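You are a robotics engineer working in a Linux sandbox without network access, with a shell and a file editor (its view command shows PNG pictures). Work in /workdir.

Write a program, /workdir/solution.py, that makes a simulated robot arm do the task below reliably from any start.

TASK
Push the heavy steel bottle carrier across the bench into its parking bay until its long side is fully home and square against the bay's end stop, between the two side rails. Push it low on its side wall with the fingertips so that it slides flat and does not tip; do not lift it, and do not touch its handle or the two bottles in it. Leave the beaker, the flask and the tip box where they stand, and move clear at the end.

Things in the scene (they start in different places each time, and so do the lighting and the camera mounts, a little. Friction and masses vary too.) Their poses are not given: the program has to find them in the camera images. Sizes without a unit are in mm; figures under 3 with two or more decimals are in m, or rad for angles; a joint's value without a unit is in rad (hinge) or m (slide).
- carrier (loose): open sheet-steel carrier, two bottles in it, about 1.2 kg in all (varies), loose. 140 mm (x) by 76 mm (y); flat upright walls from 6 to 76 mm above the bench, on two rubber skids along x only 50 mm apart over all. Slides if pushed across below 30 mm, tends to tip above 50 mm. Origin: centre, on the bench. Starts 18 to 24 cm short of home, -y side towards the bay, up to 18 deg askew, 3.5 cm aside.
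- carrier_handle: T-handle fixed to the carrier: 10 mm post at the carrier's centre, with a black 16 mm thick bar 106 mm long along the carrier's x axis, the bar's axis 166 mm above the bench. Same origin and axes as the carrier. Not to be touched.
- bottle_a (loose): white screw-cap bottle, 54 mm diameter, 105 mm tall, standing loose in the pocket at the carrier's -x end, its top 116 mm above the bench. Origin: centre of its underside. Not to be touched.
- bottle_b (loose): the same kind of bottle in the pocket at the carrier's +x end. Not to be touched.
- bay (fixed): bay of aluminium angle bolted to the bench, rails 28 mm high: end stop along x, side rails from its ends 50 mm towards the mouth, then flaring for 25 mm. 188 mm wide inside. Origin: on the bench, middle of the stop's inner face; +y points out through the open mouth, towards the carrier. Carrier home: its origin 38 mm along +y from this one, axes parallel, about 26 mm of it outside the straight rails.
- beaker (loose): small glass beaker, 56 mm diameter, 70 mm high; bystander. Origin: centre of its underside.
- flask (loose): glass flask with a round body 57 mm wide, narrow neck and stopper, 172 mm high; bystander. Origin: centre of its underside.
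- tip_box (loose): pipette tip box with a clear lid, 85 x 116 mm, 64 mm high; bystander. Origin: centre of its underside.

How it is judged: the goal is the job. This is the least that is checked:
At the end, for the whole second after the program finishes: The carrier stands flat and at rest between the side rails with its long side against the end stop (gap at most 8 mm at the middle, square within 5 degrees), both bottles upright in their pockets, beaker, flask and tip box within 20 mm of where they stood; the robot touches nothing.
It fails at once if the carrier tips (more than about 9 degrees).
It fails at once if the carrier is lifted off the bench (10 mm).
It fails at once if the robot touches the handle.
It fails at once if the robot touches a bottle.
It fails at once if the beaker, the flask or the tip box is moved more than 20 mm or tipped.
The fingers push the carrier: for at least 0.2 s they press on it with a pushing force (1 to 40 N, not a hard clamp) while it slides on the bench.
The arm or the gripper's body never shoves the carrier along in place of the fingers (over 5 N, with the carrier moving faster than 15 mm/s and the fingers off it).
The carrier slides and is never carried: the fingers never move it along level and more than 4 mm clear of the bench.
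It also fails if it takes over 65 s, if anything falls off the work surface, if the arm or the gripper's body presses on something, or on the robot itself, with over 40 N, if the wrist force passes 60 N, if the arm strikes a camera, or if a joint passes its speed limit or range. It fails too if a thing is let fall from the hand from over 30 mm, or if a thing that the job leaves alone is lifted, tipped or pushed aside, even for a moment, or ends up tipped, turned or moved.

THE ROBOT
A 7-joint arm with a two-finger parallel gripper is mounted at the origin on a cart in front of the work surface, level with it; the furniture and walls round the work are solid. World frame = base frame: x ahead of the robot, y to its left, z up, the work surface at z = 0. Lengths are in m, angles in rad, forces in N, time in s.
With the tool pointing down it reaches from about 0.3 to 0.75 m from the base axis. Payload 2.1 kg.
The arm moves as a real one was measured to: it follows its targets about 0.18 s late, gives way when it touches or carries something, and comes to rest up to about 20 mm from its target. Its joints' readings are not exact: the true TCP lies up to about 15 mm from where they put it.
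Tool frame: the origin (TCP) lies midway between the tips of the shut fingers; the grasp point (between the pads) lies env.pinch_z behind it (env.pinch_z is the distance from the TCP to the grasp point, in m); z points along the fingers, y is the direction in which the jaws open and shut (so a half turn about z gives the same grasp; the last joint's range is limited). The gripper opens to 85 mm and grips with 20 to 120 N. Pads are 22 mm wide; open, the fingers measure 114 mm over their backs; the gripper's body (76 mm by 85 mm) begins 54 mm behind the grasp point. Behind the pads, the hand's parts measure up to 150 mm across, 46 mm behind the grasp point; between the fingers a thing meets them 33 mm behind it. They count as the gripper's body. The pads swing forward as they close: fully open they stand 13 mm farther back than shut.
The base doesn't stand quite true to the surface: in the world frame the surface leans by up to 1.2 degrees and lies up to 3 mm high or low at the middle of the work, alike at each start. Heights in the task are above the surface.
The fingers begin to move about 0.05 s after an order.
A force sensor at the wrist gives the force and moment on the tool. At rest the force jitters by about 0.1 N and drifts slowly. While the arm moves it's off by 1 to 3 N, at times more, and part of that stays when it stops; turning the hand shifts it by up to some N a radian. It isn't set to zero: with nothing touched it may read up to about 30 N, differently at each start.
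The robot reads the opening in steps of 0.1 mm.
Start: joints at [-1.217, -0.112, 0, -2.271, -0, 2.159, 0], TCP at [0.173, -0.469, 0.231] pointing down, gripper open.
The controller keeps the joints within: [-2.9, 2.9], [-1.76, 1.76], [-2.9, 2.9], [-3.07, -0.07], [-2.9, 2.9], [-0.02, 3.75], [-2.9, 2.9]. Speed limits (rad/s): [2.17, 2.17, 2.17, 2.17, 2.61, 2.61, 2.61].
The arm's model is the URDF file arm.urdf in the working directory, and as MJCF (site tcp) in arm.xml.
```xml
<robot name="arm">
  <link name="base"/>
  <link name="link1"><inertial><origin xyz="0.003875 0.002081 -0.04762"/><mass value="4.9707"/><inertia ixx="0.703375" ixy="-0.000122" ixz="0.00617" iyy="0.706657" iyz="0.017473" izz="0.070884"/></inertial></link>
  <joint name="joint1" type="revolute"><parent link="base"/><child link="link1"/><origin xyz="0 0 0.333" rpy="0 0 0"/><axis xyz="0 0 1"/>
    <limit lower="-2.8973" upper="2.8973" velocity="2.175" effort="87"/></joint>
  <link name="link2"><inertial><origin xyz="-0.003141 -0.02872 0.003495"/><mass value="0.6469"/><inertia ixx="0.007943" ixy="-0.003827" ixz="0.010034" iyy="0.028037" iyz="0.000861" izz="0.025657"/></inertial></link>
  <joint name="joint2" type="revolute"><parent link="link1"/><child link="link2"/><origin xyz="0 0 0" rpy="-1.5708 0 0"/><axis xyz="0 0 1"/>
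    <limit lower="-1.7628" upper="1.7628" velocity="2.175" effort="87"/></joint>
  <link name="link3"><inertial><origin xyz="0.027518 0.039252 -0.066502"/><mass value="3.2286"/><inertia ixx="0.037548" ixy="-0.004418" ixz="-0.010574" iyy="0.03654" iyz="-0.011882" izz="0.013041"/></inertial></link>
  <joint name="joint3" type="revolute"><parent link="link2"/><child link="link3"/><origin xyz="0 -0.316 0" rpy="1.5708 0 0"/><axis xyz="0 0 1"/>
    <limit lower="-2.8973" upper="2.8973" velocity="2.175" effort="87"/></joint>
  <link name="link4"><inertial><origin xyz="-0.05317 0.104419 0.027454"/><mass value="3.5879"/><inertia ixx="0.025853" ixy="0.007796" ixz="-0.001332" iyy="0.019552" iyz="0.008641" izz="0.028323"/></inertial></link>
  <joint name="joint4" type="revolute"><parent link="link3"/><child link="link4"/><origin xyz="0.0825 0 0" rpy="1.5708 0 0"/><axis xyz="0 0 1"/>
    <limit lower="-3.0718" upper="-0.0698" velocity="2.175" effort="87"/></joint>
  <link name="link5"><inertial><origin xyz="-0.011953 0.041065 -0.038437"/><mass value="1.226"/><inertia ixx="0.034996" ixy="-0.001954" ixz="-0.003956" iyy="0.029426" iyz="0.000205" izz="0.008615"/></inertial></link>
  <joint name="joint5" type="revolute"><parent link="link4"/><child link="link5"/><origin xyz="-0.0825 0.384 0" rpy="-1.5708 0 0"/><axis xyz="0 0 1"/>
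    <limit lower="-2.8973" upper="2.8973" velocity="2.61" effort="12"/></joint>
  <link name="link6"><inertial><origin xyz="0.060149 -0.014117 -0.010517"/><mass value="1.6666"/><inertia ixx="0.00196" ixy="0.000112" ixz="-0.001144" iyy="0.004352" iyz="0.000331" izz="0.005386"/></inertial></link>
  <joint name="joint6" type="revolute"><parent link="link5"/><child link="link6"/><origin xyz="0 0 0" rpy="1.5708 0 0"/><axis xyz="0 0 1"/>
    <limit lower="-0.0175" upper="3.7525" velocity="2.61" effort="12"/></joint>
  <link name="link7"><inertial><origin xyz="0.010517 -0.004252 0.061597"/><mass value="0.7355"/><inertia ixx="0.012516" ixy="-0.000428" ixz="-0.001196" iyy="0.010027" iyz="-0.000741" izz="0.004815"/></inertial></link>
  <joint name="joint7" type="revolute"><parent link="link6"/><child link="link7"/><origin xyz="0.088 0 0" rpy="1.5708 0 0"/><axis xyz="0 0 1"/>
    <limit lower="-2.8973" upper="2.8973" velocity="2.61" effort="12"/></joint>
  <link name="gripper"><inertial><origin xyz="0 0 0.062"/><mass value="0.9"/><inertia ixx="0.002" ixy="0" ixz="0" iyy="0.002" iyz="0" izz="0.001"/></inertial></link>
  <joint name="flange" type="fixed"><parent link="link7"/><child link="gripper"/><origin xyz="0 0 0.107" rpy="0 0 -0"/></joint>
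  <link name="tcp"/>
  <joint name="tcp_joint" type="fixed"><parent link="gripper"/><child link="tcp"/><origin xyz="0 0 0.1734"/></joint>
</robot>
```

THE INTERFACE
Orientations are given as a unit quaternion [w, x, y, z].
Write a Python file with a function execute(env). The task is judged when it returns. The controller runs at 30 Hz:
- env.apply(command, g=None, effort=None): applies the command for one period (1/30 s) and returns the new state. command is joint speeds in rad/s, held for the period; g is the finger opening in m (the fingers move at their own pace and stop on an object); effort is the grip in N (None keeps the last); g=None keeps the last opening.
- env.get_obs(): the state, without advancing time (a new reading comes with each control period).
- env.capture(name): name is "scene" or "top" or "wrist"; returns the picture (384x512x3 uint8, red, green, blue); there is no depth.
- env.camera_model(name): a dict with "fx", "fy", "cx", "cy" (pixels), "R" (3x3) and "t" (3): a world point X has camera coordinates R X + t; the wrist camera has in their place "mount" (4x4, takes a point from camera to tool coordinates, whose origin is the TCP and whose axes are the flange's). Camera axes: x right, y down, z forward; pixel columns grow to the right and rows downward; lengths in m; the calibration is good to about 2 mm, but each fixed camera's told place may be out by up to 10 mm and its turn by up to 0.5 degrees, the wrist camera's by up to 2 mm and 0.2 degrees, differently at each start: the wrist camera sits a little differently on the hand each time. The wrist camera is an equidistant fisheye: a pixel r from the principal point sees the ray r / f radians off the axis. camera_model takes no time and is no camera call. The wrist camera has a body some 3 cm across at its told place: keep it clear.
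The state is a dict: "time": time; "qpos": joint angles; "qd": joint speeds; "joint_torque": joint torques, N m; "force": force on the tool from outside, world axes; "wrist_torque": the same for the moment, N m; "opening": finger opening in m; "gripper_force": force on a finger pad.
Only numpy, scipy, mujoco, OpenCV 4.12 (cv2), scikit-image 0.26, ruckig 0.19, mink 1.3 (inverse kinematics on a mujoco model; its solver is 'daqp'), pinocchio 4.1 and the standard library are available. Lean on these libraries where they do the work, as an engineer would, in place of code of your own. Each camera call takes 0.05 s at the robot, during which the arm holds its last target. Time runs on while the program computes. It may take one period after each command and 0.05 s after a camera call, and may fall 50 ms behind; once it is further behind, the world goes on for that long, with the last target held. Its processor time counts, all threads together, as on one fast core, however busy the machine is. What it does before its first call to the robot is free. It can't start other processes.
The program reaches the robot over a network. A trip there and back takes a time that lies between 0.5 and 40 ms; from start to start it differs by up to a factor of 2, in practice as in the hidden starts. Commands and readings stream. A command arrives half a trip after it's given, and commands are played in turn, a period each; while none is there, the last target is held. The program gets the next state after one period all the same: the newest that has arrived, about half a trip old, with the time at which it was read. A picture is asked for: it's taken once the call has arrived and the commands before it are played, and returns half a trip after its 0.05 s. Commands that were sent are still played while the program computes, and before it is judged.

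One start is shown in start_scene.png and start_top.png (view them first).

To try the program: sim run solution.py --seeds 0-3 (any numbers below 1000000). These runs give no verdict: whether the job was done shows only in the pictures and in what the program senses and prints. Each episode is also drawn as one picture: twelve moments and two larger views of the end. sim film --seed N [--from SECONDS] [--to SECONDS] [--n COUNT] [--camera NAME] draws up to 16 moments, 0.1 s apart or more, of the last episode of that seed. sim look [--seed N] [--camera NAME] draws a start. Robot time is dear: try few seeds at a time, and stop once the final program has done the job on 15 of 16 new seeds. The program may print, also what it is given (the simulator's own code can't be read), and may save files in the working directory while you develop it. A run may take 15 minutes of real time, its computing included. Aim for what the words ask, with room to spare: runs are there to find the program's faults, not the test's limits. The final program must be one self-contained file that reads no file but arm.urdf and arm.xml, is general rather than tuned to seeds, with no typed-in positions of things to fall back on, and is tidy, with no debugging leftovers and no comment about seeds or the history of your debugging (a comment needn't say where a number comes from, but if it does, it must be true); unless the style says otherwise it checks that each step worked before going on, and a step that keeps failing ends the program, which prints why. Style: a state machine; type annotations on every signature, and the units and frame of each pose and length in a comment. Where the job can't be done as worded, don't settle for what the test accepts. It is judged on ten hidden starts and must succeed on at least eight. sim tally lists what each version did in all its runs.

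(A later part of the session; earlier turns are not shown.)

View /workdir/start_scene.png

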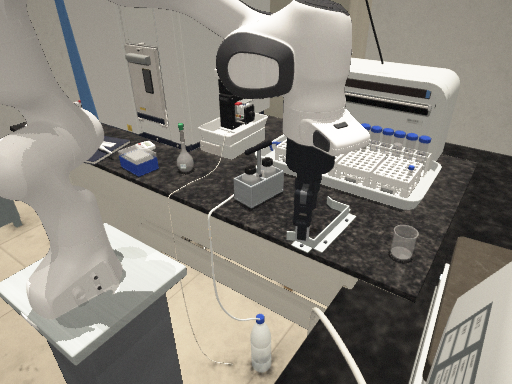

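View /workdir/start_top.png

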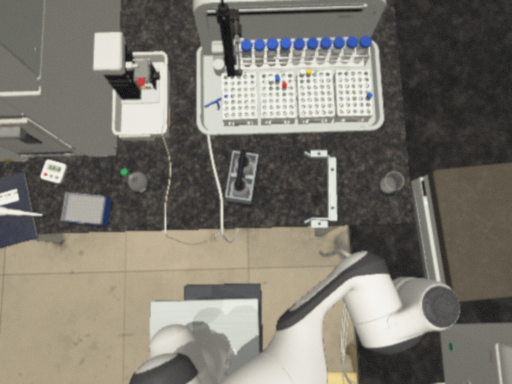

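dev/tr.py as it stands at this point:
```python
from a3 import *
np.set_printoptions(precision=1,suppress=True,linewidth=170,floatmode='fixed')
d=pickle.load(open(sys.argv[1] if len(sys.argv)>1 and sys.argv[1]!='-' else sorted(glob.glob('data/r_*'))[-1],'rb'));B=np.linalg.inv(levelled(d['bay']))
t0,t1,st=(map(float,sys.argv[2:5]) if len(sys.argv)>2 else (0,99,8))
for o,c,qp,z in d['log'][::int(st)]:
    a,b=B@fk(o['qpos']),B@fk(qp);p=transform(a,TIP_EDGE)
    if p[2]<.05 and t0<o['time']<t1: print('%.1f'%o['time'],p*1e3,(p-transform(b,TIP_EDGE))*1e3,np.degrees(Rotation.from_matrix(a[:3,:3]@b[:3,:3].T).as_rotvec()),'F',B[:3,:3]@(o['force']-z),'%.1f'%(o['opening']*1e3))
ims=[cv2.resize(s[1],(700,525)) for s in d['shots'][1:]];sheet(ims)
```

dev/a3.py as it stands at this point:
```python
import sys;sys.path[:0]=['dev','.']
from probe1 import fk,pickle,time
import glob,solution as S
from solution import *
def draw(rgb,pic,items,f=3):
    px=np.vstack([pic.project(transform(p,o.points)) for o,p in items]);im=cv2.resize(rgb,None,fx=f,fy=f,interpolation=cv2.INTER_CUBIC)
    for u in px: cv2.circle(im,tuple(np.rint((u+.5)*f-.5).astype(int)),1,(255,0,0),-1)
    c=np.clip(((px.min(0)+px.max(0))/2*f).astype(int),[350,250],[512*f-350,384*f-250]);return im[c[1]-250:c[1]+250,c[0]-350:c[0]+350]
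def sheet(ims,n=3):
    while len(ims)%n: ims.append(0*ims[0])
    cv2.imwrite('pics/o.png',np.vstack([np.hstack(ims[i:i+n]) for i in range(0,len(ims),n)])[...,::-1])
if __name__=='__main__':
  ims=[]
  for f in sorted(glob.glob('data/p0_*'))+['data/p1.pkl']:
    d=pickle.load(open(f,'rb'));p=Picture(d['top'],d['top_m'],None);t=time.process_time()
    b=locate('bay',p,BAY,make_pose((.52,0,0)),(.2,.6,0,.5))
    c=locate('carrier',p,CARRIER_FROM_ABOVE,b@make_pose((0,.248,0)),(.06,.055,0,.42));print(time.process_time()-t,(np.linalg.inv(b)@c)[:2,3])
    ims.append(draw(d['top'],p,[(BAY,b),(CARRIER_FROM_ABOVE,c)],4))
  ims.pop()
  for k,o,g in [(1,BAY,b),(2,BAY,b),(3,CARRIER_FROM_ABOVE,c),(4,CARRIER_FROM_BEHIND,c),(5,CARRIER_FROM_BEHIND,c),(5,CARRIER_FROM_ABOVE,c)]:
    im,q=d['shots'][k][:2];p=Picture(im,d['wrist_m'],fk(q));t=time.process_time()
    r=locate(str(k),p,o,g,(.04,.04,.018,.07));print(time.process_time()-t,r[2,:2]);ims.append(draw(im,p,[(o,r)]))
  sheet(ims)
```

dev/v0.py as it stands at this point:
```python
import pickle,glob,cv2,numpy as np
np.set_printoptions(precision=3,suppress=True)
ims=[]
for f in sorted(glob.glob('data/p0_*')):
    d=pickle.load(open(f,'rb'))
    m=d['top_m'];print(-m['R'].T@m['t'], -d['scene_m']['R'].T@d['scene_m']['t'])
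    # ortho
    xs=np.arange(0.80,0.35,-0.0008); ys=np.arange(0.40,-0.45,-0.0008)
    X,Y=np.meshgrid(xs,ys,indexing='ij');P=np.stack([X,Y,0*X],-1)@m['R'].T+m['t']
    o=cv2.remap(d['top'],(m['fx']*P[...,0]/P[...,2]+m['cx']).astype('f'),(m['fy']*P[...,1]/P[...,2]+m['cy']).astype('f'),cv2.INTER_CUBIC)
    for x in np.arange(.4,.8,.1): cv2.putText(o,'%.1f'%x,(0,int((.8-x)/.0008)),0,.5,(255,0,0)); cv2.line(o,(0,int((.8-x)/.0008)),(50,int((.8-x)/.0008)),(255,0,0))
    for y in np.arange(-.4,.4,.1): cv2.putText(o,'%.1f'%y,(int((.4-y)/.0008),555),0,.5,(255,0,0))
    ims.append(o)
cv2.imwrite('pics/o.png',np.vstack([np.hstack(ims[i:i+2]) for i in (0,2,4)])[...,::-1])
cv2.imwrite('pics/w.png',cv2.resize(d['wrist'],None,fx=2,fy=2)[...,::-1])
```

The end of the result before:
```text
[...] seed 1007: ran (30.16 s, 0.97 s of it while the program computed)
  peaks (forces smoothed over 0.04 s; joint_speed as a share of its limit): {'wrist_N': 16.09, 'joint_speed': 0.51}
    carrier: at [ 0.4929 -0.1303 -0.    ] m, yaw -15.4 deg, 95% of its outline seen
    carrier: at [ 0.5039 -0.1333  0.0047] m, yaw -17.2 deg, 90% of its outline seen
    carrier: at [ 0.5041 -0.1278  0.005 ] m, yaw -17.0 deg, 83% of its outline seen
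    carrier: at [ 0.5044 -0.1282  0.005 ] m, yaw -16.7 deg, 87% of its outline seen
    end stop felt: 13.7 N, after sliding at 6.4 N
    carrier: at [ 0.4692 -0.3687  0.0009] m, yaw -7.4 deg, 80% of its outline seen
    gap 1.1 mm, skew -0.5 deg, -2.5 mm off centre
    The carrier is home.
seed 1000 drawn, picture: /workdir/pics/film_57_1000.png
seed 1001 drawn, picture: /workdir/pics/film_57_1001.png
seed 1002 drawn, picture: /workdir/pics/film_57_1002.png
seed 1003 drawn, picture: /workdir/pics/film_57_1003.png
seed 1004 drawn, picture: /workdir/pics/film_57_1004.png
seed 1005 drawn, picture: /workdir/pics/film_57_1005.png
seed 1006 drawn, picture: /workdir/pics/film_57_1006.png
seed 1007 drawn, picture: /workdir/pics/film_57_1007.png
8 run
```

```bash
cd /workdir; sim run solution.py --seeds 1008-1015 | tee data/f2.txt | grep -Ev '^\s+(\[|bay:|carrier:|printed)' | cut -c1-150; grep -ho '[0-9]*% of' data/f1.txt data/f2.txt | sort -n | head -3; python - <<'E'
import cv2,glob,numpy as np
ims=[]
for s in range(1000,1016):
    im=cv2.imread(sorted(glob.glob(f'pics/film_*_{s}.png'))[-1])
    a=cv2.resize(im[770:900,220:400],(270,195),interpolation=cv2.INTER_CUBIC)
    a=cv2.resize(a,(360,260));b=cv2.resize(im[0:225,0:300],(347,260));c=cv2.resize(im[450:675,900:1200],(347,260));cv2.putText(a,str(s),(5,20),0,.7,(0,255,255),2)
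    ims.append(np.hstack([b,c,a]))
cv2.imwrite('pics/o.png',np.vstack([np.hstack(ims[i:i+2]) for i in range(0,16,2)]))
E
sim tally
```

View /workdir/pics/o.png

View /workdir/pics/film_57_1005.png

```text
seed 1008: ran (30.22 s, 1.0 s of it while the program computed)
  peaks (forces smoothed over 0.04 s; joint_speed as a share of its limit): {'wrist_N': 16.73, 'joint_speed': 0.59}
    end stop felt: 15.6 N, after sliding at 8.5 N
    gap 1.1 mm, skew -0.1 deg, -0.9 mm off centre
    The carrier is home.
seed 1009: ran (29.4 s, 0.97 s of it while the program computed)
  peaks (forces smoothed over 0.04 s; joint_speed as a share of its limit): {'wrist_N': 17.14, 'joint_speed': 0.5}
    end stop felt: 15.4 N, after sliding at 8.2 N
    gap 1.7 mm, skew -0.6 deg, -3.0 mm off centre
    The carrier is home.
seed 1010: ran (29.75 s, 1.02 s of it while the program computed)
  peaks (forces smoothed over 0.04 s; joint_speed as a share of its limit): {'wrist_N': 14.82, 'joint_speed': 0.61}
    end stop felt: 13.1 N, after sliding at 6.0 N
    gap 0.6 mm, skew -0.3 deg, -1.8 mm off centre
    The carrier is home.
seed 1011: ran (29.31 s, 0.98 s of it while the program computed)
  peaks (forces smoothed over 0.04 s; joint_speed as a share of its limit): {'wrist_N': 17.51, 'joint_speed': 0.48}
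    end stop felt: 15.3 N, after sliding at 8.0 N
    gap 1.6 mm, skew -0.8 deg, -3.0 mm off centre
    The carrier is home.
seed 1012: ran (29.47 s, 0.98 s of it while the program computed)
  peaks (forces smoothed over 0.04 s; joint_speed as a share of its limit): {'wrist_N': 29.81, 'joint_speed': 0.57}
    end stop felt: 21.3 N, after sliding at 14.2 N
    gap 0.9 mm, skew -0.3 deg, 1.7 mm off centre
    The carrier is home.
seed 1013: ran (28.83 s, 0.97 s of it while the program computed)
  peaks (forces smoothed over 0.04 s; joint_speed as a share of its limit): {'wrist_N': 17.46, 'joint_speed': 0.61}
    end stop felt: 15.9 N, after sliding at 8.9 N
    gap 0.7 mm, skew -0.2 deg, -1.2 mm off centre
    The carrier is home.
seed 1014: ran (28.64 s, 0.98 s of it while the program computed)
  peaks (forces smoothed over 0.04 s; joint_speed as a share of its limit): {'wrist_N': 16.32, 'joint_speed': 0.62}
    end stop felt: 13.8 N, after sliding at 6.7 N
    gap 2.2 mm, skew -0.3 deg, -2.0 mm off centre
    The carrier is home.
seed 1015: ran (28.39 s, 1.0 s of it while the program computed)
  peaks (forces smoothed over 0.04 s; joint_speed as a share of its limit): {'wrist_N': 25.42, 'joint_speed': 0.49}
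    end stop felt: 18.7 N, after sliding at 11.7 N
    gap 2.9 mm, skew -0.8 deg, -4.4 mm off centre
    The carrier is home.
seed 1008 drawn, picture: /workdir/pics/film_65_1008.png
seed 1009 drawn, picture: /workdir/pics/film_65_1009.png
seed 1010 drawn, picture: /workdir/pics/film_65_1010.png
seed 1011 drawn, picture: /workdir/pics/film_65_1011.png
seed 1012 drawn, picture: /workdir/pics/film_65_1012.png
seed 1013 drawn, picture: /workdir/pics/film_65_1013.png
seed 1014 drawn, picture: /workdir/pics/film_65_1014.png
seed 1015 drawn, picture: /workdir/pics/film_65_1015.png
8 run
69% of
69% of
69% of
version 1, dev/probe0.py: 6 runs, on seeds 0-5; peak wrist force 0 N, highest fall 0 mm, largest shift of a thing to be left alone 0 mm
version 2, dev/probe1.py: 1 runs, on seeds 5; peak wrist force 1 N, highest fall 0 mm, largest shift of a thing to be left alone 0 mm
version 3, dev/logged.py: 1 runs, on seeds 5; peak wrist force 31 N, highest fall 0 mm, largest shift of a thing to be left alone 0 mm
version 4, dev/logged.py: 2 runs, on seeds 3,13; peak wrist force 19 N, highest fall 0 mm, largest shift of a thing to be left alone 0 mm
version 5, dev/probe2.py: 32 runs, on seeds 10-41; peak wrist force 0 N, highest fall 0 mm, largest shift of a thing to be left alone 0 mm
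version 6, dev/logged.py: 3 runs, on seeds 21,23,35; peak wrist force 21 N, highest fall 0 mm, largest shift of a thing to be left alone 0 mm
version 7, dev/logged.py: 3 runs, on seeds 11,21,36; peak wrist force 18 N, highest fall 0 mm, largest shift of a thing to be left alone 0 mm
version 8, dev/inj.py: 1 runs, on seeds 14; peak wrist force 17 N, highest fall 0 mm, largest shift of a thing to be left alone 0 mm
version 9, solution.py as it stands: 16 runs, on seeds 1000-1015; peak wrist force 30 N, highest fall 0 mm, largest shift of a thing to be left alone 0 mm
```

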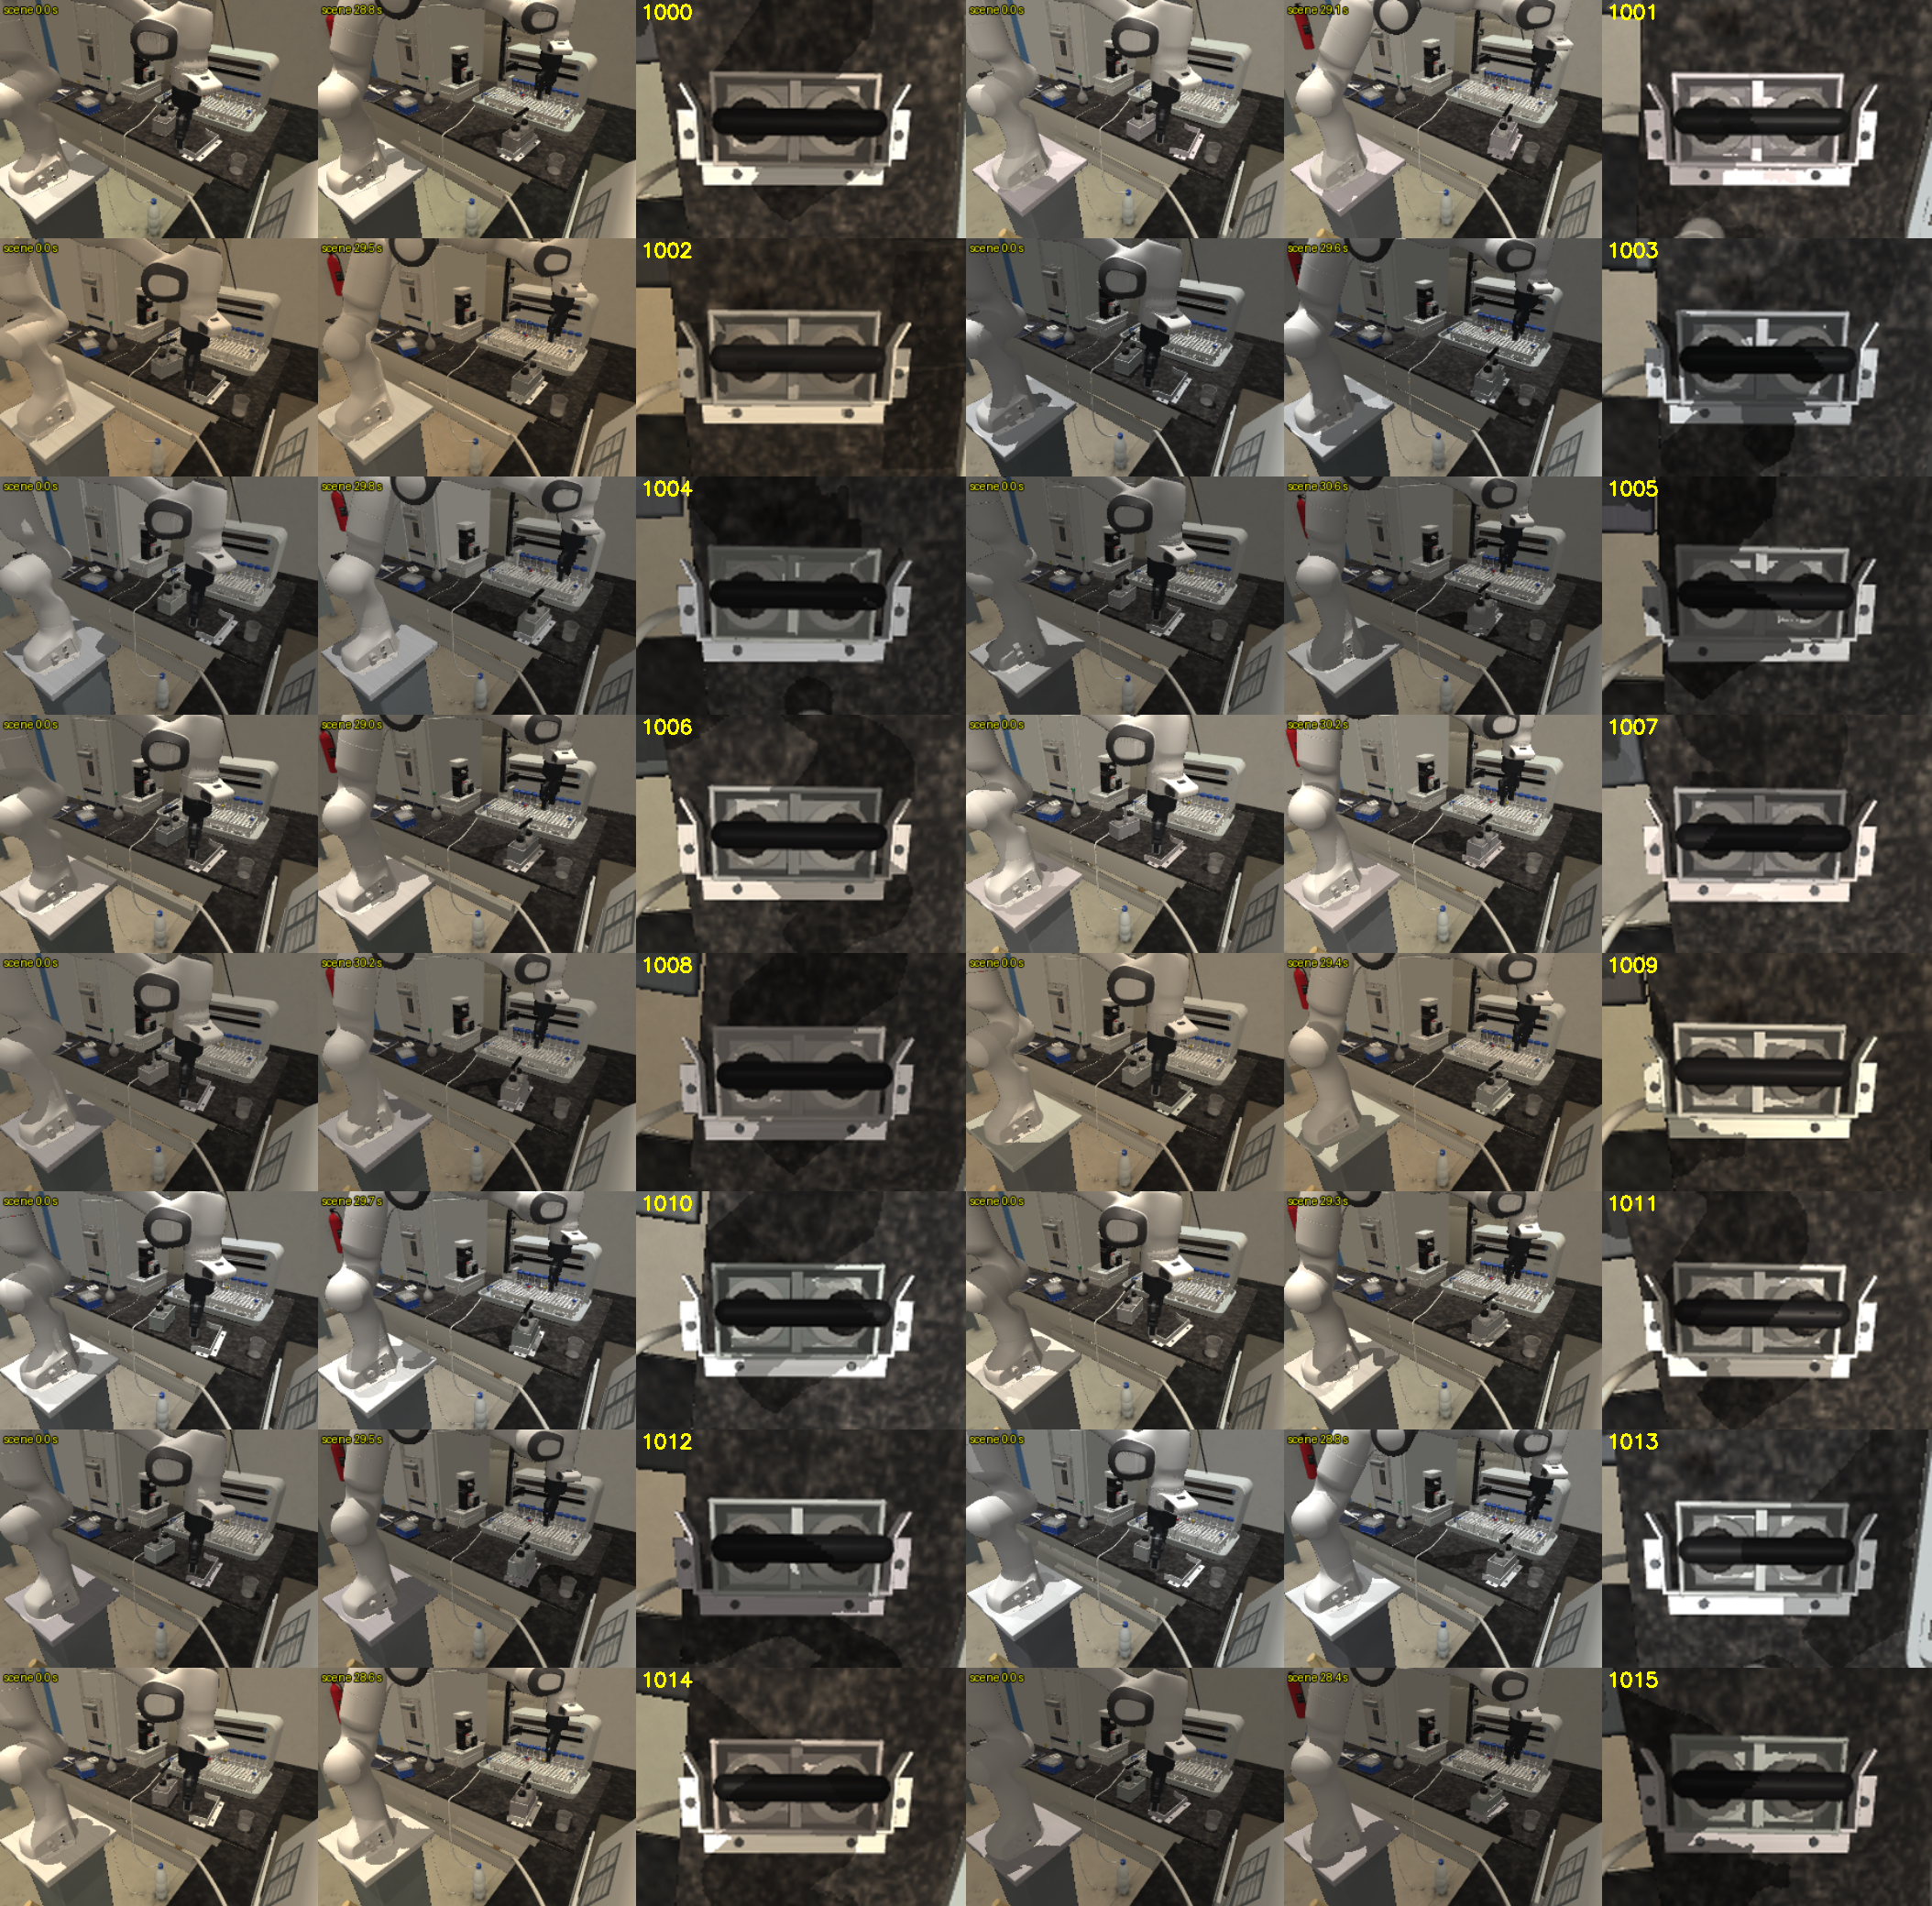

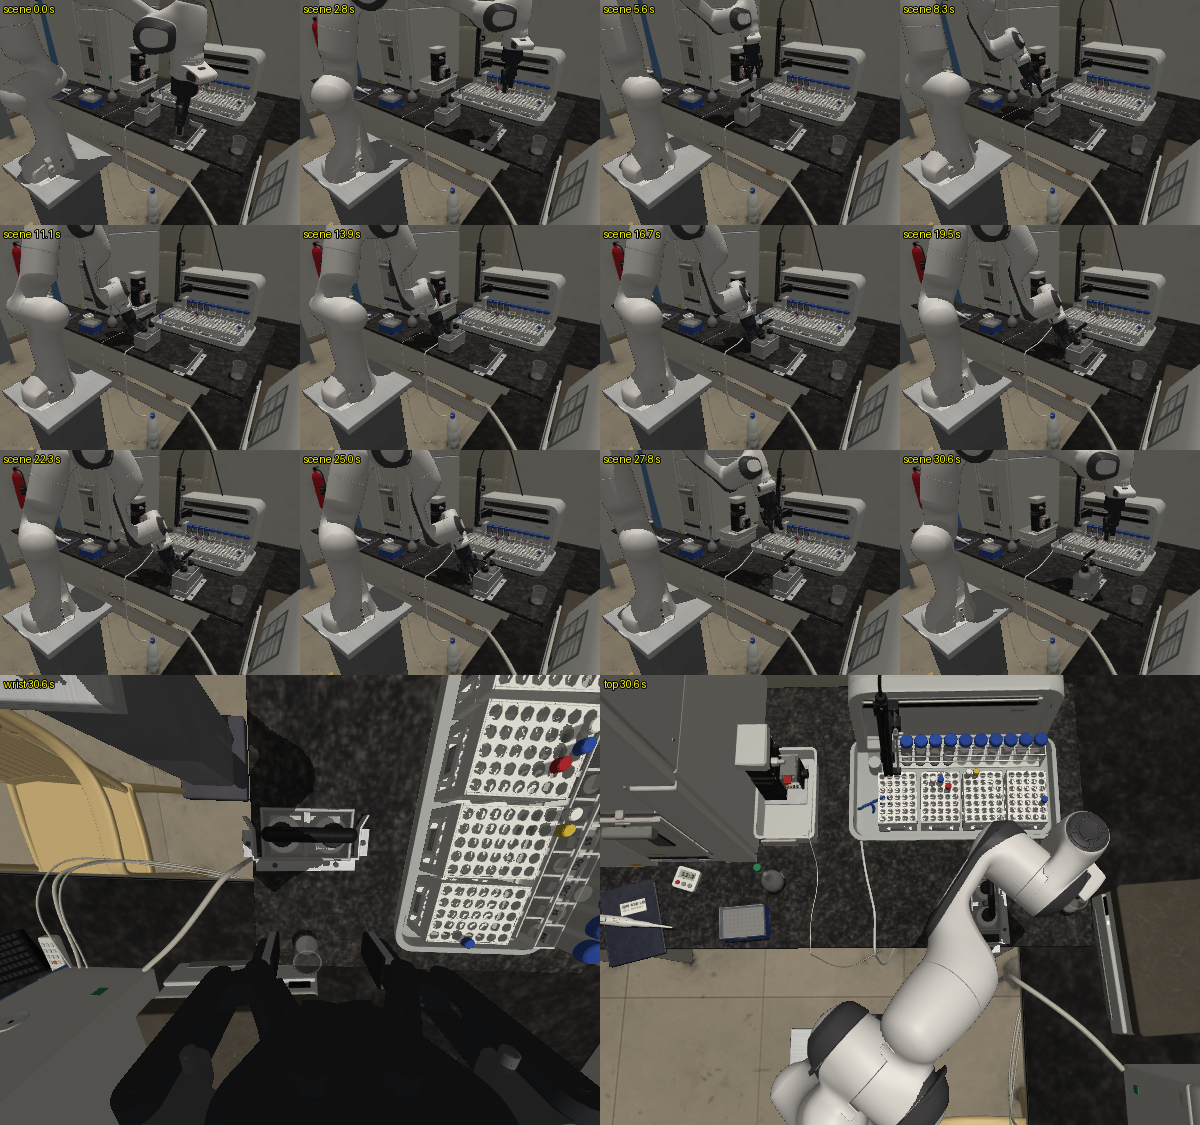

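```bash
cd /workdir; grep -A16 -E 'seed (1012|1015): ran' data/f2.txt | grep -E 'seed|bay|carrier:'; grep -h -E 'bay:|seed.*ran' data/f1.txt data/f2.txt | awk '/seed/{n=0;printf "\n%s ",$2} /bay/{n++; if(n>1) printf "%s | ",$0}' | cut -c1-190; echo; cat solution.py dev/tail.py > dev/logged.py; sim run dev/logged.py --seeds 1012 | tail -8; python dev/tr.py - 9.5 26 12
```

View /workdir/pics/o.png

```text
seed 1012: ran (29.47 s, 0.98 s of it while the program computed)
    bay: at [ 0.4859 -0.3978  0.    ] m, yaw 5.7 deg, 97% of its outline seen
    carrier: at [ 0.4598 -0.1413  0.    ] m, yaw -6.6 deg, 92% of its outline seen
    bay: at [ 0.4811 -0.414  -0.0042] m, yaw 4.7 deg, 80% of its outline seen
    carrier: at [ 0.454  -0.152   0.0051] m, yaw -8.0 deg, 89% of its outline seen
    carrier: at [ 0.4547 -0.1458  0.0064] m, yaw -7.7 deg, 80% of its outline seen
    carrier: at [ 0.455  -0.1457  0.0065] m, yaw -7.5 deg, 84% of its outline seen
seed 1015: ran (28.39 s, 1.0 s of it while the program computed)
    bay: at [ 0.4664 -0.4027 -0.    ] m, yaw -6.9 deg, 94% of its outline seen
    carrier: at [ 0.4642 -0.1754 -0.    ] m, yaw -0.5 deg, 69% of its outline seen
    bay: at [ 0.4856 -0.4311 -0.0051] m, yaw -8.6 deg, 81% of its outline seen
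    carrier: at [ 0.4833 -0.1951  0.0043] m, yaw -2.1 deg, 92% of its outline seen
    carrier: at [ 0.4849 -0.1881  0.0055] m, yaw -1.6 deg, 78% of its outline seen
    carrier: at [ 0.4849 -0.189   0.0055] m, yaw -1.5 deg, 86% of its outline seen

1000:     bay: at [ 0.4903 -0.4277  0.0025] m, yaw -6.5 deg, 96% of its outline seen |     bay: at [ 0.4902 -0.4276  0.0019] m, yaw -6.6 deg, 99% of its outline seen | 
1001:     bay: at [ 0.4953 -0.4829  0.0012] m, yaw 4.7 deg, 99% of its outline seen |     bay: at [ 0.4961 -0.484   0.0006] m, yaw 4.7 deg, 100% of its outline seen | 
1002:     bay: at [ 0.483  -0.4514  0.0027] m, yaw -3.5 deg, 97% of its outline seen |     bay: at [ 0.4826 -0.4518  0.0027] m, yaw -3.6 deg, 96% of its outline seen | 
1003:     bay: at [ 0.4724 -0.4609  0.0011] m, yaw 1.4 deg, 93% of its outline seen |     bay: at [ 4.722e-01 -4.607e-01  2.000e-04] m, yaw 1.4 deg, 95% of its outline seen | 
1004:     bay: at [ 0.4634 -0.4732  0.0028] m, yaw -3.5 deg, 94% of its outline seen |     bay: at [ 0.4632 -0.4728  0.0024] m, yaw -3.7 deg, 97% of its outline seen | 
1005:     bay: at [ 0.4706 -0.3971  0.0028] m, yaw 0.2 deg, 83% of its outline seen |     bay: at [ 0.4685 -0.3965  0.0035] m, yaw 0.6 deg, 82% of its outline seen | 
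1006:     bay: at [ 0.4801 -0.4275 -0.    ] m, yaw -6.2 deg, 100% of its outline seen |     bay: at [ 4.801e-01 -4.273e-01 -1.000e-04] m, yaw -6.3 deg, 99% of its outline seen | 
1007:     bay: at [ 0.4669 -0.4079  0.0015] m, yaw -6.8 deg, 99% of its outline seen |     bay: at [ 0.467  -0.4078  0.0012] m, yaw -6.9 deg, 97% of its outline seen | 
1008:     bay: at [ 0.4715 -0.409   0.0035] m, yaw 6.9 deg, 81% of its outline seen |     bay: at [ 0.4711 -0.4089  0.0024] m, yaw 7.0 deg, 97% of its outline seen | 
1009:     bay: at [ 0.4651 -0.4551  0.001 ] m, yaw -5.3 deg, 94% of its outline seen |     bay: at [ 0.4649 -0.4551  0.0014] m, yaw -5.4 deg, 96% of its outline seen | 
1010:     bay: at [ 4.690e-01 -4.343e-01  3.000e-04] m, yaw 6.8 deg, 100% of its outline seen |     bay: at [ 0.4688 -0.4336 -0.0011] m, yaw 6.8 deg, 100% of its outline seen | 
1011:     bay: at [ 0.4784 -0.4322  0.0012] m, yaw -8.6 deg, 96% of its outline seen |     bay: at [ 0.4782 -0.4325  0.0014] m, yaw -8.7 deg, 94% of its outline seen | 
1012:     bay: at [ 0.4811 -0.414  -0.0042] m, yaw 4.7 deg, 80% of its outline seen |     bay: at [ 0.4773 -0.4126  0.0017] m, yaw 4.6 deg, 90% of its outline seen | 
1013:     bay: at [ 0.5023 -0.4763  0.002 ] m, yaw -2.5 deg, 100% of its outline seen |     bay: at [ 0.5021 -0.4758  0.0009] m, yaw -2.6 deg, 100% of its outline seen | 
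1014:     bay: at [ 0.4856 -0.4312  0.0023] m, yaw 7.0 deg, 99% of its outline seen |     bay: at [ 0.4854 -0.432  -0.0011] m, yaw 6.9 deg, 83% of its outline seen | 
1015:     bay: at [ 0.4856 -0.4311 -0.0051] m, yaw -8.6 deg, 81% of its outline seen |     bay: at [ 0.4865 -0.4307 -0.0084] m, yaw -8.8 deg, 85% of its outline seen | 

    [26.4 s] VERIFY
    bay: at [ 0.4773 -0.413   0.0012] m, yaw 4.7 deg, 90% of its outline seen
    carrier: at [ 0.4727 -0.3742  0.0005] m, yaw 4.4 deg, 80% of its outline seen
    gap 1.1 mm, skew -0.4 deg, -1.4 mm off centre
    The carrier is home.
    /workdir/data/r_1799224521620.pkl
seed 1012 drawn, picture: /workdir/pics/film_66_1012.png
1 run
10.2 [  7.5 319.5  35.2] [ 0.6 -0.6  6.6] [-0.0 -0.0 -0.1] F [-0.5 -0.2  0.3] 64.0
10.6 [  7.7 319.9  25.1] [ 0.7 -0.2 -1.5] [ 0.0  0.1 -0.1] F [-0.1 -0.3 -0.1] 64.0
11.0 [  8.4 319.9  25.4] [ 1.6  0.4 -1.2] [-0.0  0.0 -0.1] F [0.1 0.1 0.0] 64.0
11.4 [  8.9 317.4  25.6] [ 3.2  3.1 -1.0] [-0.2  0.1  0.7] F [-0.2  0.0 -0.0] 64.0
11.8 [  4.4 311.3  25.5] [-0.0  2.8 -1.1] [0.2 0.4 1.0] F [-0.0 -0.1  0.2] 64.0
12.2 [  4.4 307.7  28.1] [1.5 5.2 1.9] [ 0.2 -0.0  0.1] F [0.6 2.4 1.3] 64.0
12.6 [  4.3 307.8  28.2] [ 3.0 11.1  1.4] [ 0.5 -0.5 -0.1] F [ 0.8 10.0  4.3] 64.0
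13.0 [  2.1 299.2  28.1] [ 2.2  8.6 -0.2] [ 0.3 -0.4 -0.3] F [1.1 9.6 3.7] 64.0
13.4 [  0.1 289.1  28.0] [ 2.3  8.3 -0.7] [ 0.2 -0.2 -0.7] F [1.6 9.1 2.6] 64.0
13.8 [ -3.0 275.1  27.8] [ 1.0  6.3 -0.4] [ 0.1 -0.1 -0.8] F [1.7 8.1 1.1] 64.0
14.2 [ -5.4 262.8  27.6] [ 0.1  6.0 -0.1] [ 0.0 -0.0 -0.7] F [0.7 8.2 1.6] 64.0
14.6 [ -7.2 249.5  27.6] [-0.9  4.7  0.2] [ 0.0  0.0 -0.6] F [1.1 6.8 0.1] 64.0
15.0 [ -8.7 238.3  27.4] [-1.9  5.6  1.0] [-0.1  0.1 -0.7] F [0.6 8.3 2.3] 64.0
15.4 [ -8.3 224.9  27.2] [-1.5  4.3  0.2] [-0.1  0.1 -0.5] F [-0.4  8.4  3.1] 64.0
15.8 [ -7.9 213.6  27.1] [-1.4  5.1 -0.2] [-0.0  0.1 -0.3] F [-0.6  8.6  2.3] 64.0
16.2 [ -7.3 201.5  26.9] [-1.3  4.9 -0.3] [-0.0  0.1 -0.2] F [0.1 8.6 2.3] 64.0
16.6 [ -6.5 189.2  26.8] [-1.3  4.7 -0.1] [ 0.0  0.1 -0.0] F [0.1 7.8 2.0] 64.0
17.0 [ -5.5 177.7  26.7] [-1.2  5.2 -0.1] [0.0 0.1 0.1] F [-0.4  8.6  2.4] 64.0
17.4 [ -4.3 164.9  26.6] [-1.0  4.4  0.0] [-0.0 -0.1 -0.1] F [0.3 8.6 1.9] 64.0
17.8 [ -3.3 152.0  26.4] [-1.0  3.4  0.2] [ 0.3 -0.3 -0.9] F [0.2 8.0 2.3] 64.0
18.2 [ -2.7 141.6  26.4] [-1.3  5.0  0.0] [ 0.2 -0.1 -0.5] F [0.1 8.7 1.9] 64.0
18.6 [ -2.0 130.3  26.2] [-1.0  5.4 -0.1] [ 0.1 -0.1 -0.4] F [-0.1  8.5  2.5] 64.0
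19.0 [ -1.5 118.5  26.1] [-0.6  2.7 -0.1] [ 0.1 -0.0 -0.3] F [-0.6  8.6  2.2] 64.0
19.4 [ -1.1 112.1  26.1] [-0.4  3.2 -0.2] [ 0.1 -0.0 -0.2] F [0.4 8.9 2.0] 64.0
19.8 [ -0.9 106.0  26.0] [-0.2  2.3 -0.1] [ 0.1 -0.0 -0.2] F [0.4 8.9 2.4] 64.0
20.2 [ -0.8 101.0  26.0] [-0.1  1.3 -0.1] [ 0.1 -0.0 -0.2] F [0.6 8.6 2.2] 64.0
20.6 [-0.8 98.3 25.9] [-0.1  1.8 -0.2] [ 0.1  0.0 -0.1] F [0.3 9.1 1.7] 64.0
21.0 [-0.8 94.6 25.9] [-0.1  1.2 -0.1] [ 0.0  0.0 -0.0] F [0.2 8.8 2.2] 64.0
21.4 [-0.8 91.4 25.9] [-0.1  1.2  0.0] [ 0.0  0.0 -0.0] F [0.1 8.6 2.2] 64.0
21.8 [-0.8 88.4 25.9] [-0.0  1.5  0.0] [ 0.0  0.0 -0.0] F [0.7 8.6 1.6] 64.0
22.2 [-0.7 85.1 25.8] [-0.0  1.3  0.0] [ 0.0 -0.0  0.0] F [-0.4 10.4  3.7] 64.0
22.6 [-0.9 84.7 25.8] [-0.1  4.2 -0.9] [0.0 0.0 0.1] F [-1.3 12.9  4.2] 64.0
23.0 [-0.2 85.1 25.8] [ 0.9  1.0 -0.1] [ 0.1 -0.0  0.2] F [ 0.9  0.4 -0.4] 64.0
23.4 [ 0.8 86.9 26.0] [ 1.8 -6.4  0.1] [ 0.0 -0.1  0.3] F [ 0.5 -0.5 -0.2] 64.0
23.8 [  0.7 103.3  25.8] [ 1.5 -3.6 -0.1] [-0.1  0.1  0.4] F [ 0.6  0.3 -0.1] 64.0
24.2 [ -0.6 109.6  26.0] [ 0.3  0.7 -0.2] [-0.1  0.0  0.2] F [ 0.6 -0.1  0.0] 64.0
24.6 [  0.8 108.1  34.2] [  1.7  -0.8 -22.0] [ 0.3 -0.0 -0.4] F [ 0.3  0.1 -0.9] 64.0
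```

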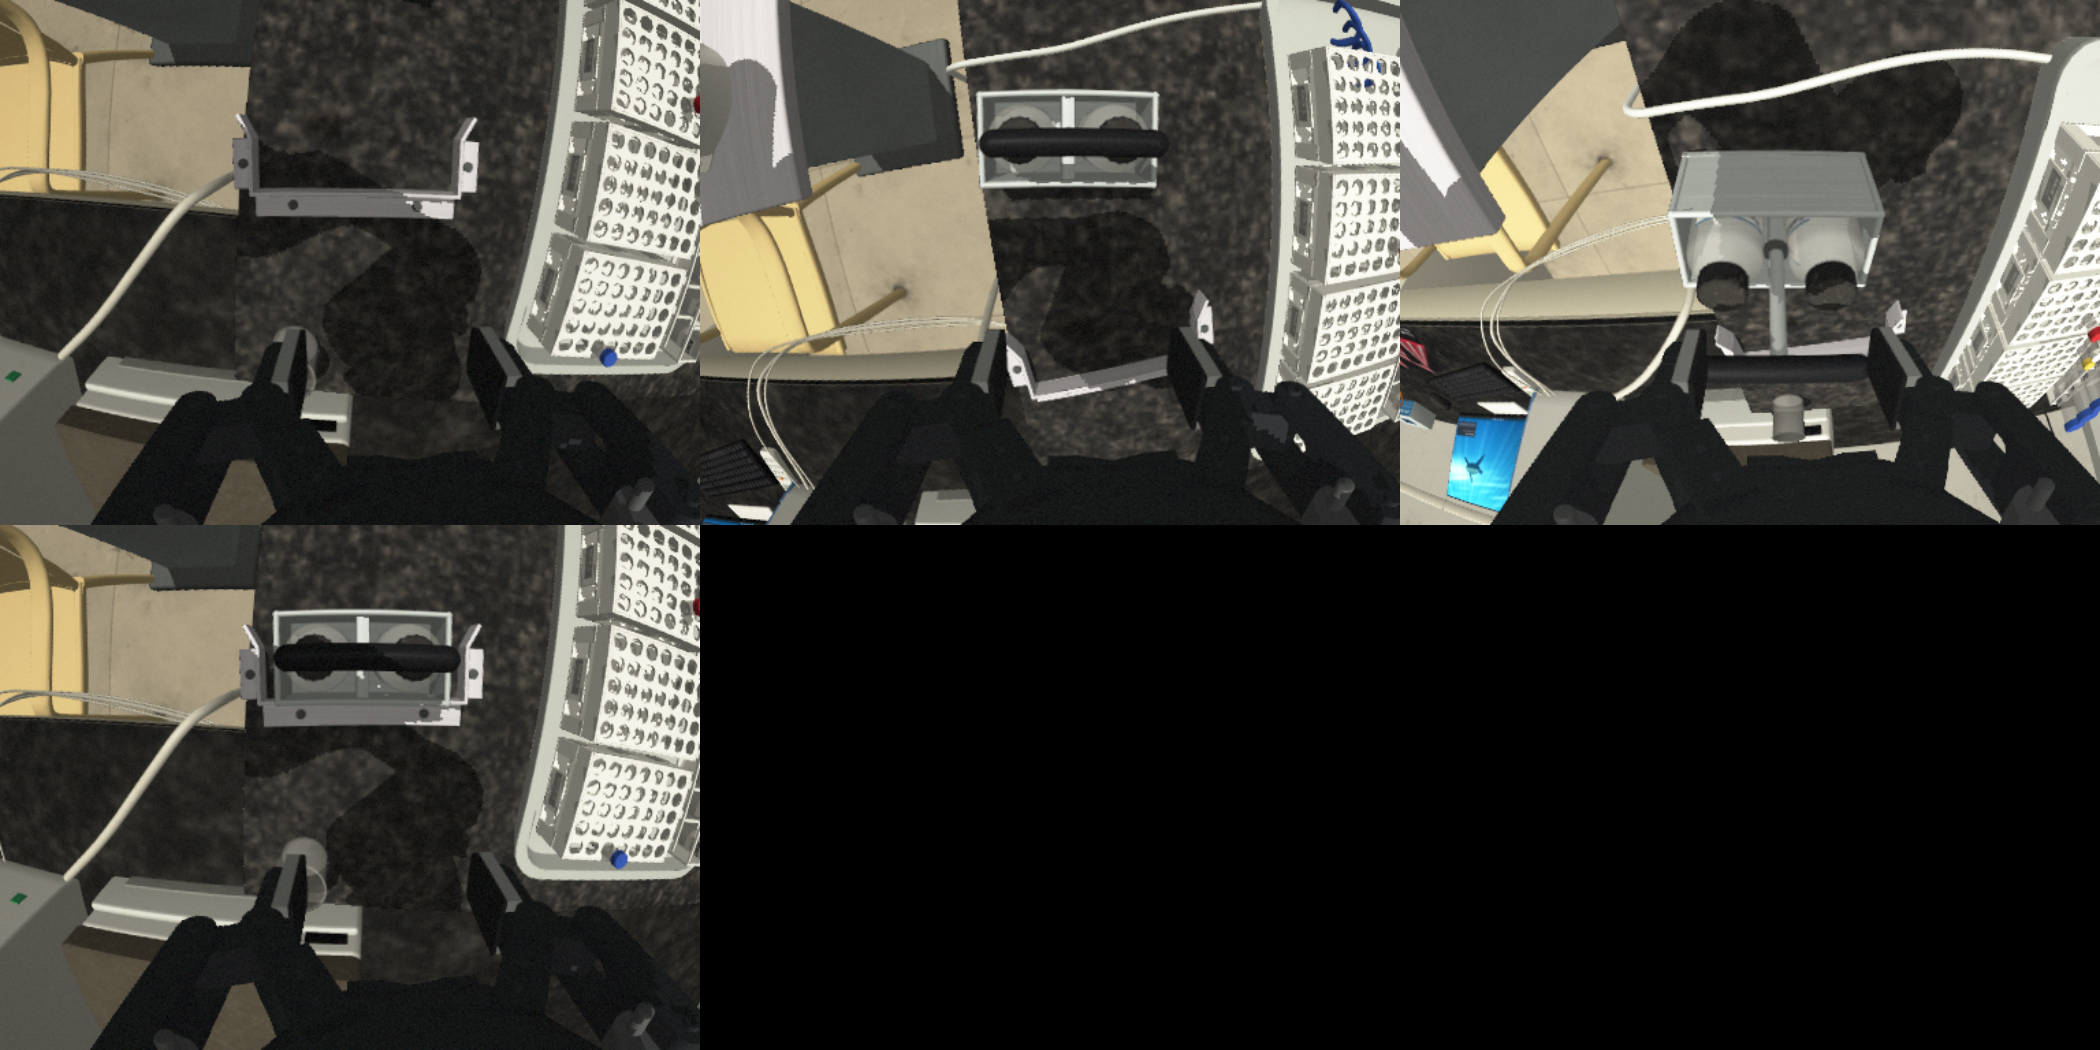

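```bash
cd /workdir; (cat solution.py dev/tail.py; echo "Parking.measure_carrier=lambda s: State.DONE") > dev/short.py; sim run dev/short.py --seeds 1015,1005,1008,25 | grep -E 'seed.*ran|bay'
cat > dev/a6.py <<'E'
from a3 import *
import io,contextlib
np.set_printoptions(precision=1,suppress=True,linewidth=200)
def q(*a):
    with contextlib.redirect_stdout(io.StringIO()) as o:
        try: r=locate(*a)
        except StepFailed: r=np.full((4,4),np.nan)
    return r,o.getvalue().split(', ')[-1][:3]
E0=bay_edges();inner=.094
foot=[((inner,0,0),(inner,.05,0),(-1,0,0)),((inner,.05,0),(inner+.014,.075,0),(-.025,.014,0))]
V={'cur':E0,'foot':E0+foot,'flange':E0[:5],'fl+stop':E0[:6]}
rng=np.random.default_rng(0)
for f in sorted(glob.glob('data/r_*')):
    d=pickle.load(open(f,'rb'));s=d['shots'];b,_=q('',Picture(s[0][1],s[0][3],None),BAY,make_pose((.525,0,0)),(.225,.65,0,.55))
    for k in ([1,-1] if len(s)>3 and '8647' not in f else [1]):
        out='%s %2d'%(f[-8:-4],k)
        for n,e in V.items():
            o=Outline.of(e);Z=[]
            for i in range(4):
                p=Picture(s[k][1]+rng.normal(0,2,s[k][1].shape),s[k][3],fk(s[k][2]));g=b@make_pose(rng.normal(0,.002,3),rng.normal(0,.01))
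                g=p.search(BAY,g,(.045,.045,.018,.07),.0015);r,sup=p.fit(o,g,(5,3,2,2),(0.01, 0.01, 0.01, 0.008, 0.008, 0.1));Z.append(r[2,3]*1e3)
            out+=' | %s %5.1f %5.1f %.2f'%(n,min(Z),max(Z),sup)
        print(out)
E
python dev/a6.py
```

```text
seed 1015: ran (4.07 s, 0.5 s of it while the program computed)
    bay: at [ 0.4664 -0.4027 -0.    ] m, yaw -6.9 deg, 94% of its outline seen
    bay: at [ 0.4856 -0.431  -0.0049] m, yaw -8.6 deg, 81% of its outline seen
seed 1005: ran (4.03 s, 0.49 s of it while the program computed)
    bay: at [ 0.4543 -0.3959 -0.    ] m, yaw 2.6 deg, 95% of its outline seen
    bay: at [ 0.4708 -0.3972  0.0021] m, yaw 0.2 deg, 83% of its outline seen
seed 1008: ran (4.14 s, 0.51 s of it while the program computed)
    bay: at [ 0.4807 -0.395  -0.    ] m, yaw 8.3 deg, 98% of its outline seen
    bay: at [ 0.4715 -0.409   0.0035] m, yaw 6.9 deg, 81% of its outline seen
seed 25: ran (4.04 s, 0.51 s of it while the program computed)
    bay: at [ 0.4594 -0.4685 -0.    ] m, yaw -1.6 deg, 88% of its outline seen
    bay: at [ 0.4722 -0.4859 -0.0078] m, yaw -3.7 deg, 90% of its outline seen
9413  1 | cur   1.2   1.3 0.99 | foot   1.6   1.8 0.97 | flange   1.6   1.8 1.00 | fl+stop   1.6   1.6 0.99
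9413 -1 | cur   0.8   0.8 1.00 | foot   1.0   1.1 0.98 | flange   0.6   0.7 1.00 | fl+stop   0.5   0.6 1.00
4152  1 | cur   2.2   2.3 0.85 | foot   2.5   2.6 0.86 | flange   2.0   2.0 1.00 | fl+stop   3.0   3.3 0.87
4152 -1 | cur   1.5   1.6 0.99 | foot   2.0   2.1 0.97 | flange   1.3   1.4 1.00 | fl+stop   1.2   1.3 0.97
8607  1 | cur   2.9   3.0 0.99 | foot   3.3   3.3 0.98 | flange   2.5   2.7 1.00 | fl+stop   4.8   4.9 0.90
8607 -1 | cur   2.4   2.5 0.95 | foot   2.9   2.9 0.95 | flange   2.2   2.2 1.00 | fl+stop   0.1   2.2 0.96
1221  1 | cur   0.2   0.5 0.91 | foot   0.2   0.4 0.92 | flange  -0.5  -0.1 0.92 | fl+stop  -0.3  -0.2 0.90
1221 -1 | cur  -0.7  -0.5 0.92 | foot  -0.3  -0.2 0.92 | flange  -2.5  -1.3 0.89 | fl+stop  -1.5  -1.1 0.91
4091  1 | cur   6.3   6.4 0.89 | foot   6.8   6.9 0.93 | flange   3.4   3.7 1.00 | fl+stop   5.7   5.9 0.98
4091 -1 | cur   3.6   3.7 0.94 | foot   3.8   3.9 0.95 | flange   3.3   3.4 1.00 | fl+stop   3.6   3.7 0.93
8647  1 | cur   2.2   2.4 1.00 | foot   2.7   2.7 0.99 | flange   2.2   2.3 1.00 | fl+stop   2.3   2.4 1.00
3033  1 | cur   0.2   0.4 0.97 | foot   0.5   0.7 0.97 | flange  -0.4  -0.2 0.93 | fl+stop  -0.5  -0.4 0.96
3033 -1 | cur   0.6   0.8 0.93 | foot   0.9   1.1 0.93 | flange  -0.1   0.1 0.91 | fl+stop  -0.0   0.1 0.94
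4269  1 | cur   4.1   4.3 0.86 | foot   4.5   4.6 0.89 | flange   1.0   1.2 0.96 | fl+stop   2.9   3.0 0.93
4269 -1 | cur   1.5   1.7 0.95 | foot   1.8   1.8 0.97 | flange   0.5   0.7 0.96 | fl+stop   1.1   1.2 0.96
4442  1 | cur   2.3   2.4 0.99 | foot   2.8   2.9 0.99 | flange   2.4   2.5 1.00 | fl+stop   2.4   2.5 1.00
4442 -1 | cur   1.2   1.3 0.99 | foot   1.6   1.7 0.98 | flange   1.2   1.5 1.00 | fl+stop   1.1   1.2 1.00
7384  1 | cur -11.5   2.3 0.83 | foot   2.6   2.6 0.97 | flange   2.1   2.2 1.00 | fl+stop   2.0   2.0 0.96
7384 -1 | cur   1.8   2.0 0.76 | foot  -0.4   2.4 0.79 | flange   1.5   1.8 1.00 | fl+stop   0.1   1.8 0.91
1620  1 | cur  -4.5   3.1 0.80 | foot   6.3   6.5 0.82 | flange  -0.5   1.8 0.82 | fl+stop   2.7   2.9 0.81
1620 -1 | cur   1.1   1.3 0.90 | foot   1.6   1.7 0.89 | flange   0.6   1.0 0.84 | fl+stop   0.4   0.7 0.88
1964  1 | cur   1.5   2.2 0.82 | foot   5.9   6.0 0.78 | flange   2.4   2.8 0.88 | fl+stop   3.5   3.6 0.80
2284  1 | cur  -4.9  -4.7 0.83 | foot   2.5   2.6 0.86 | flange   1.8   1.9 0.93 | fl+stop   1.4   1.7 0.92
2468  1 | cur   3.2   3.5 0.81 | foot   3.8   3.8 0.82 | flange   3.0   3.0 1.00 | fl+stop   2.9   3.0 0.79
3565  1 | cur  -8.0  -7.8 0.89 | foot   1.6   1.6 0.93 | flange   2.1   2.3 0.86 | fl+stop   2.2   2.4 0.91
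```

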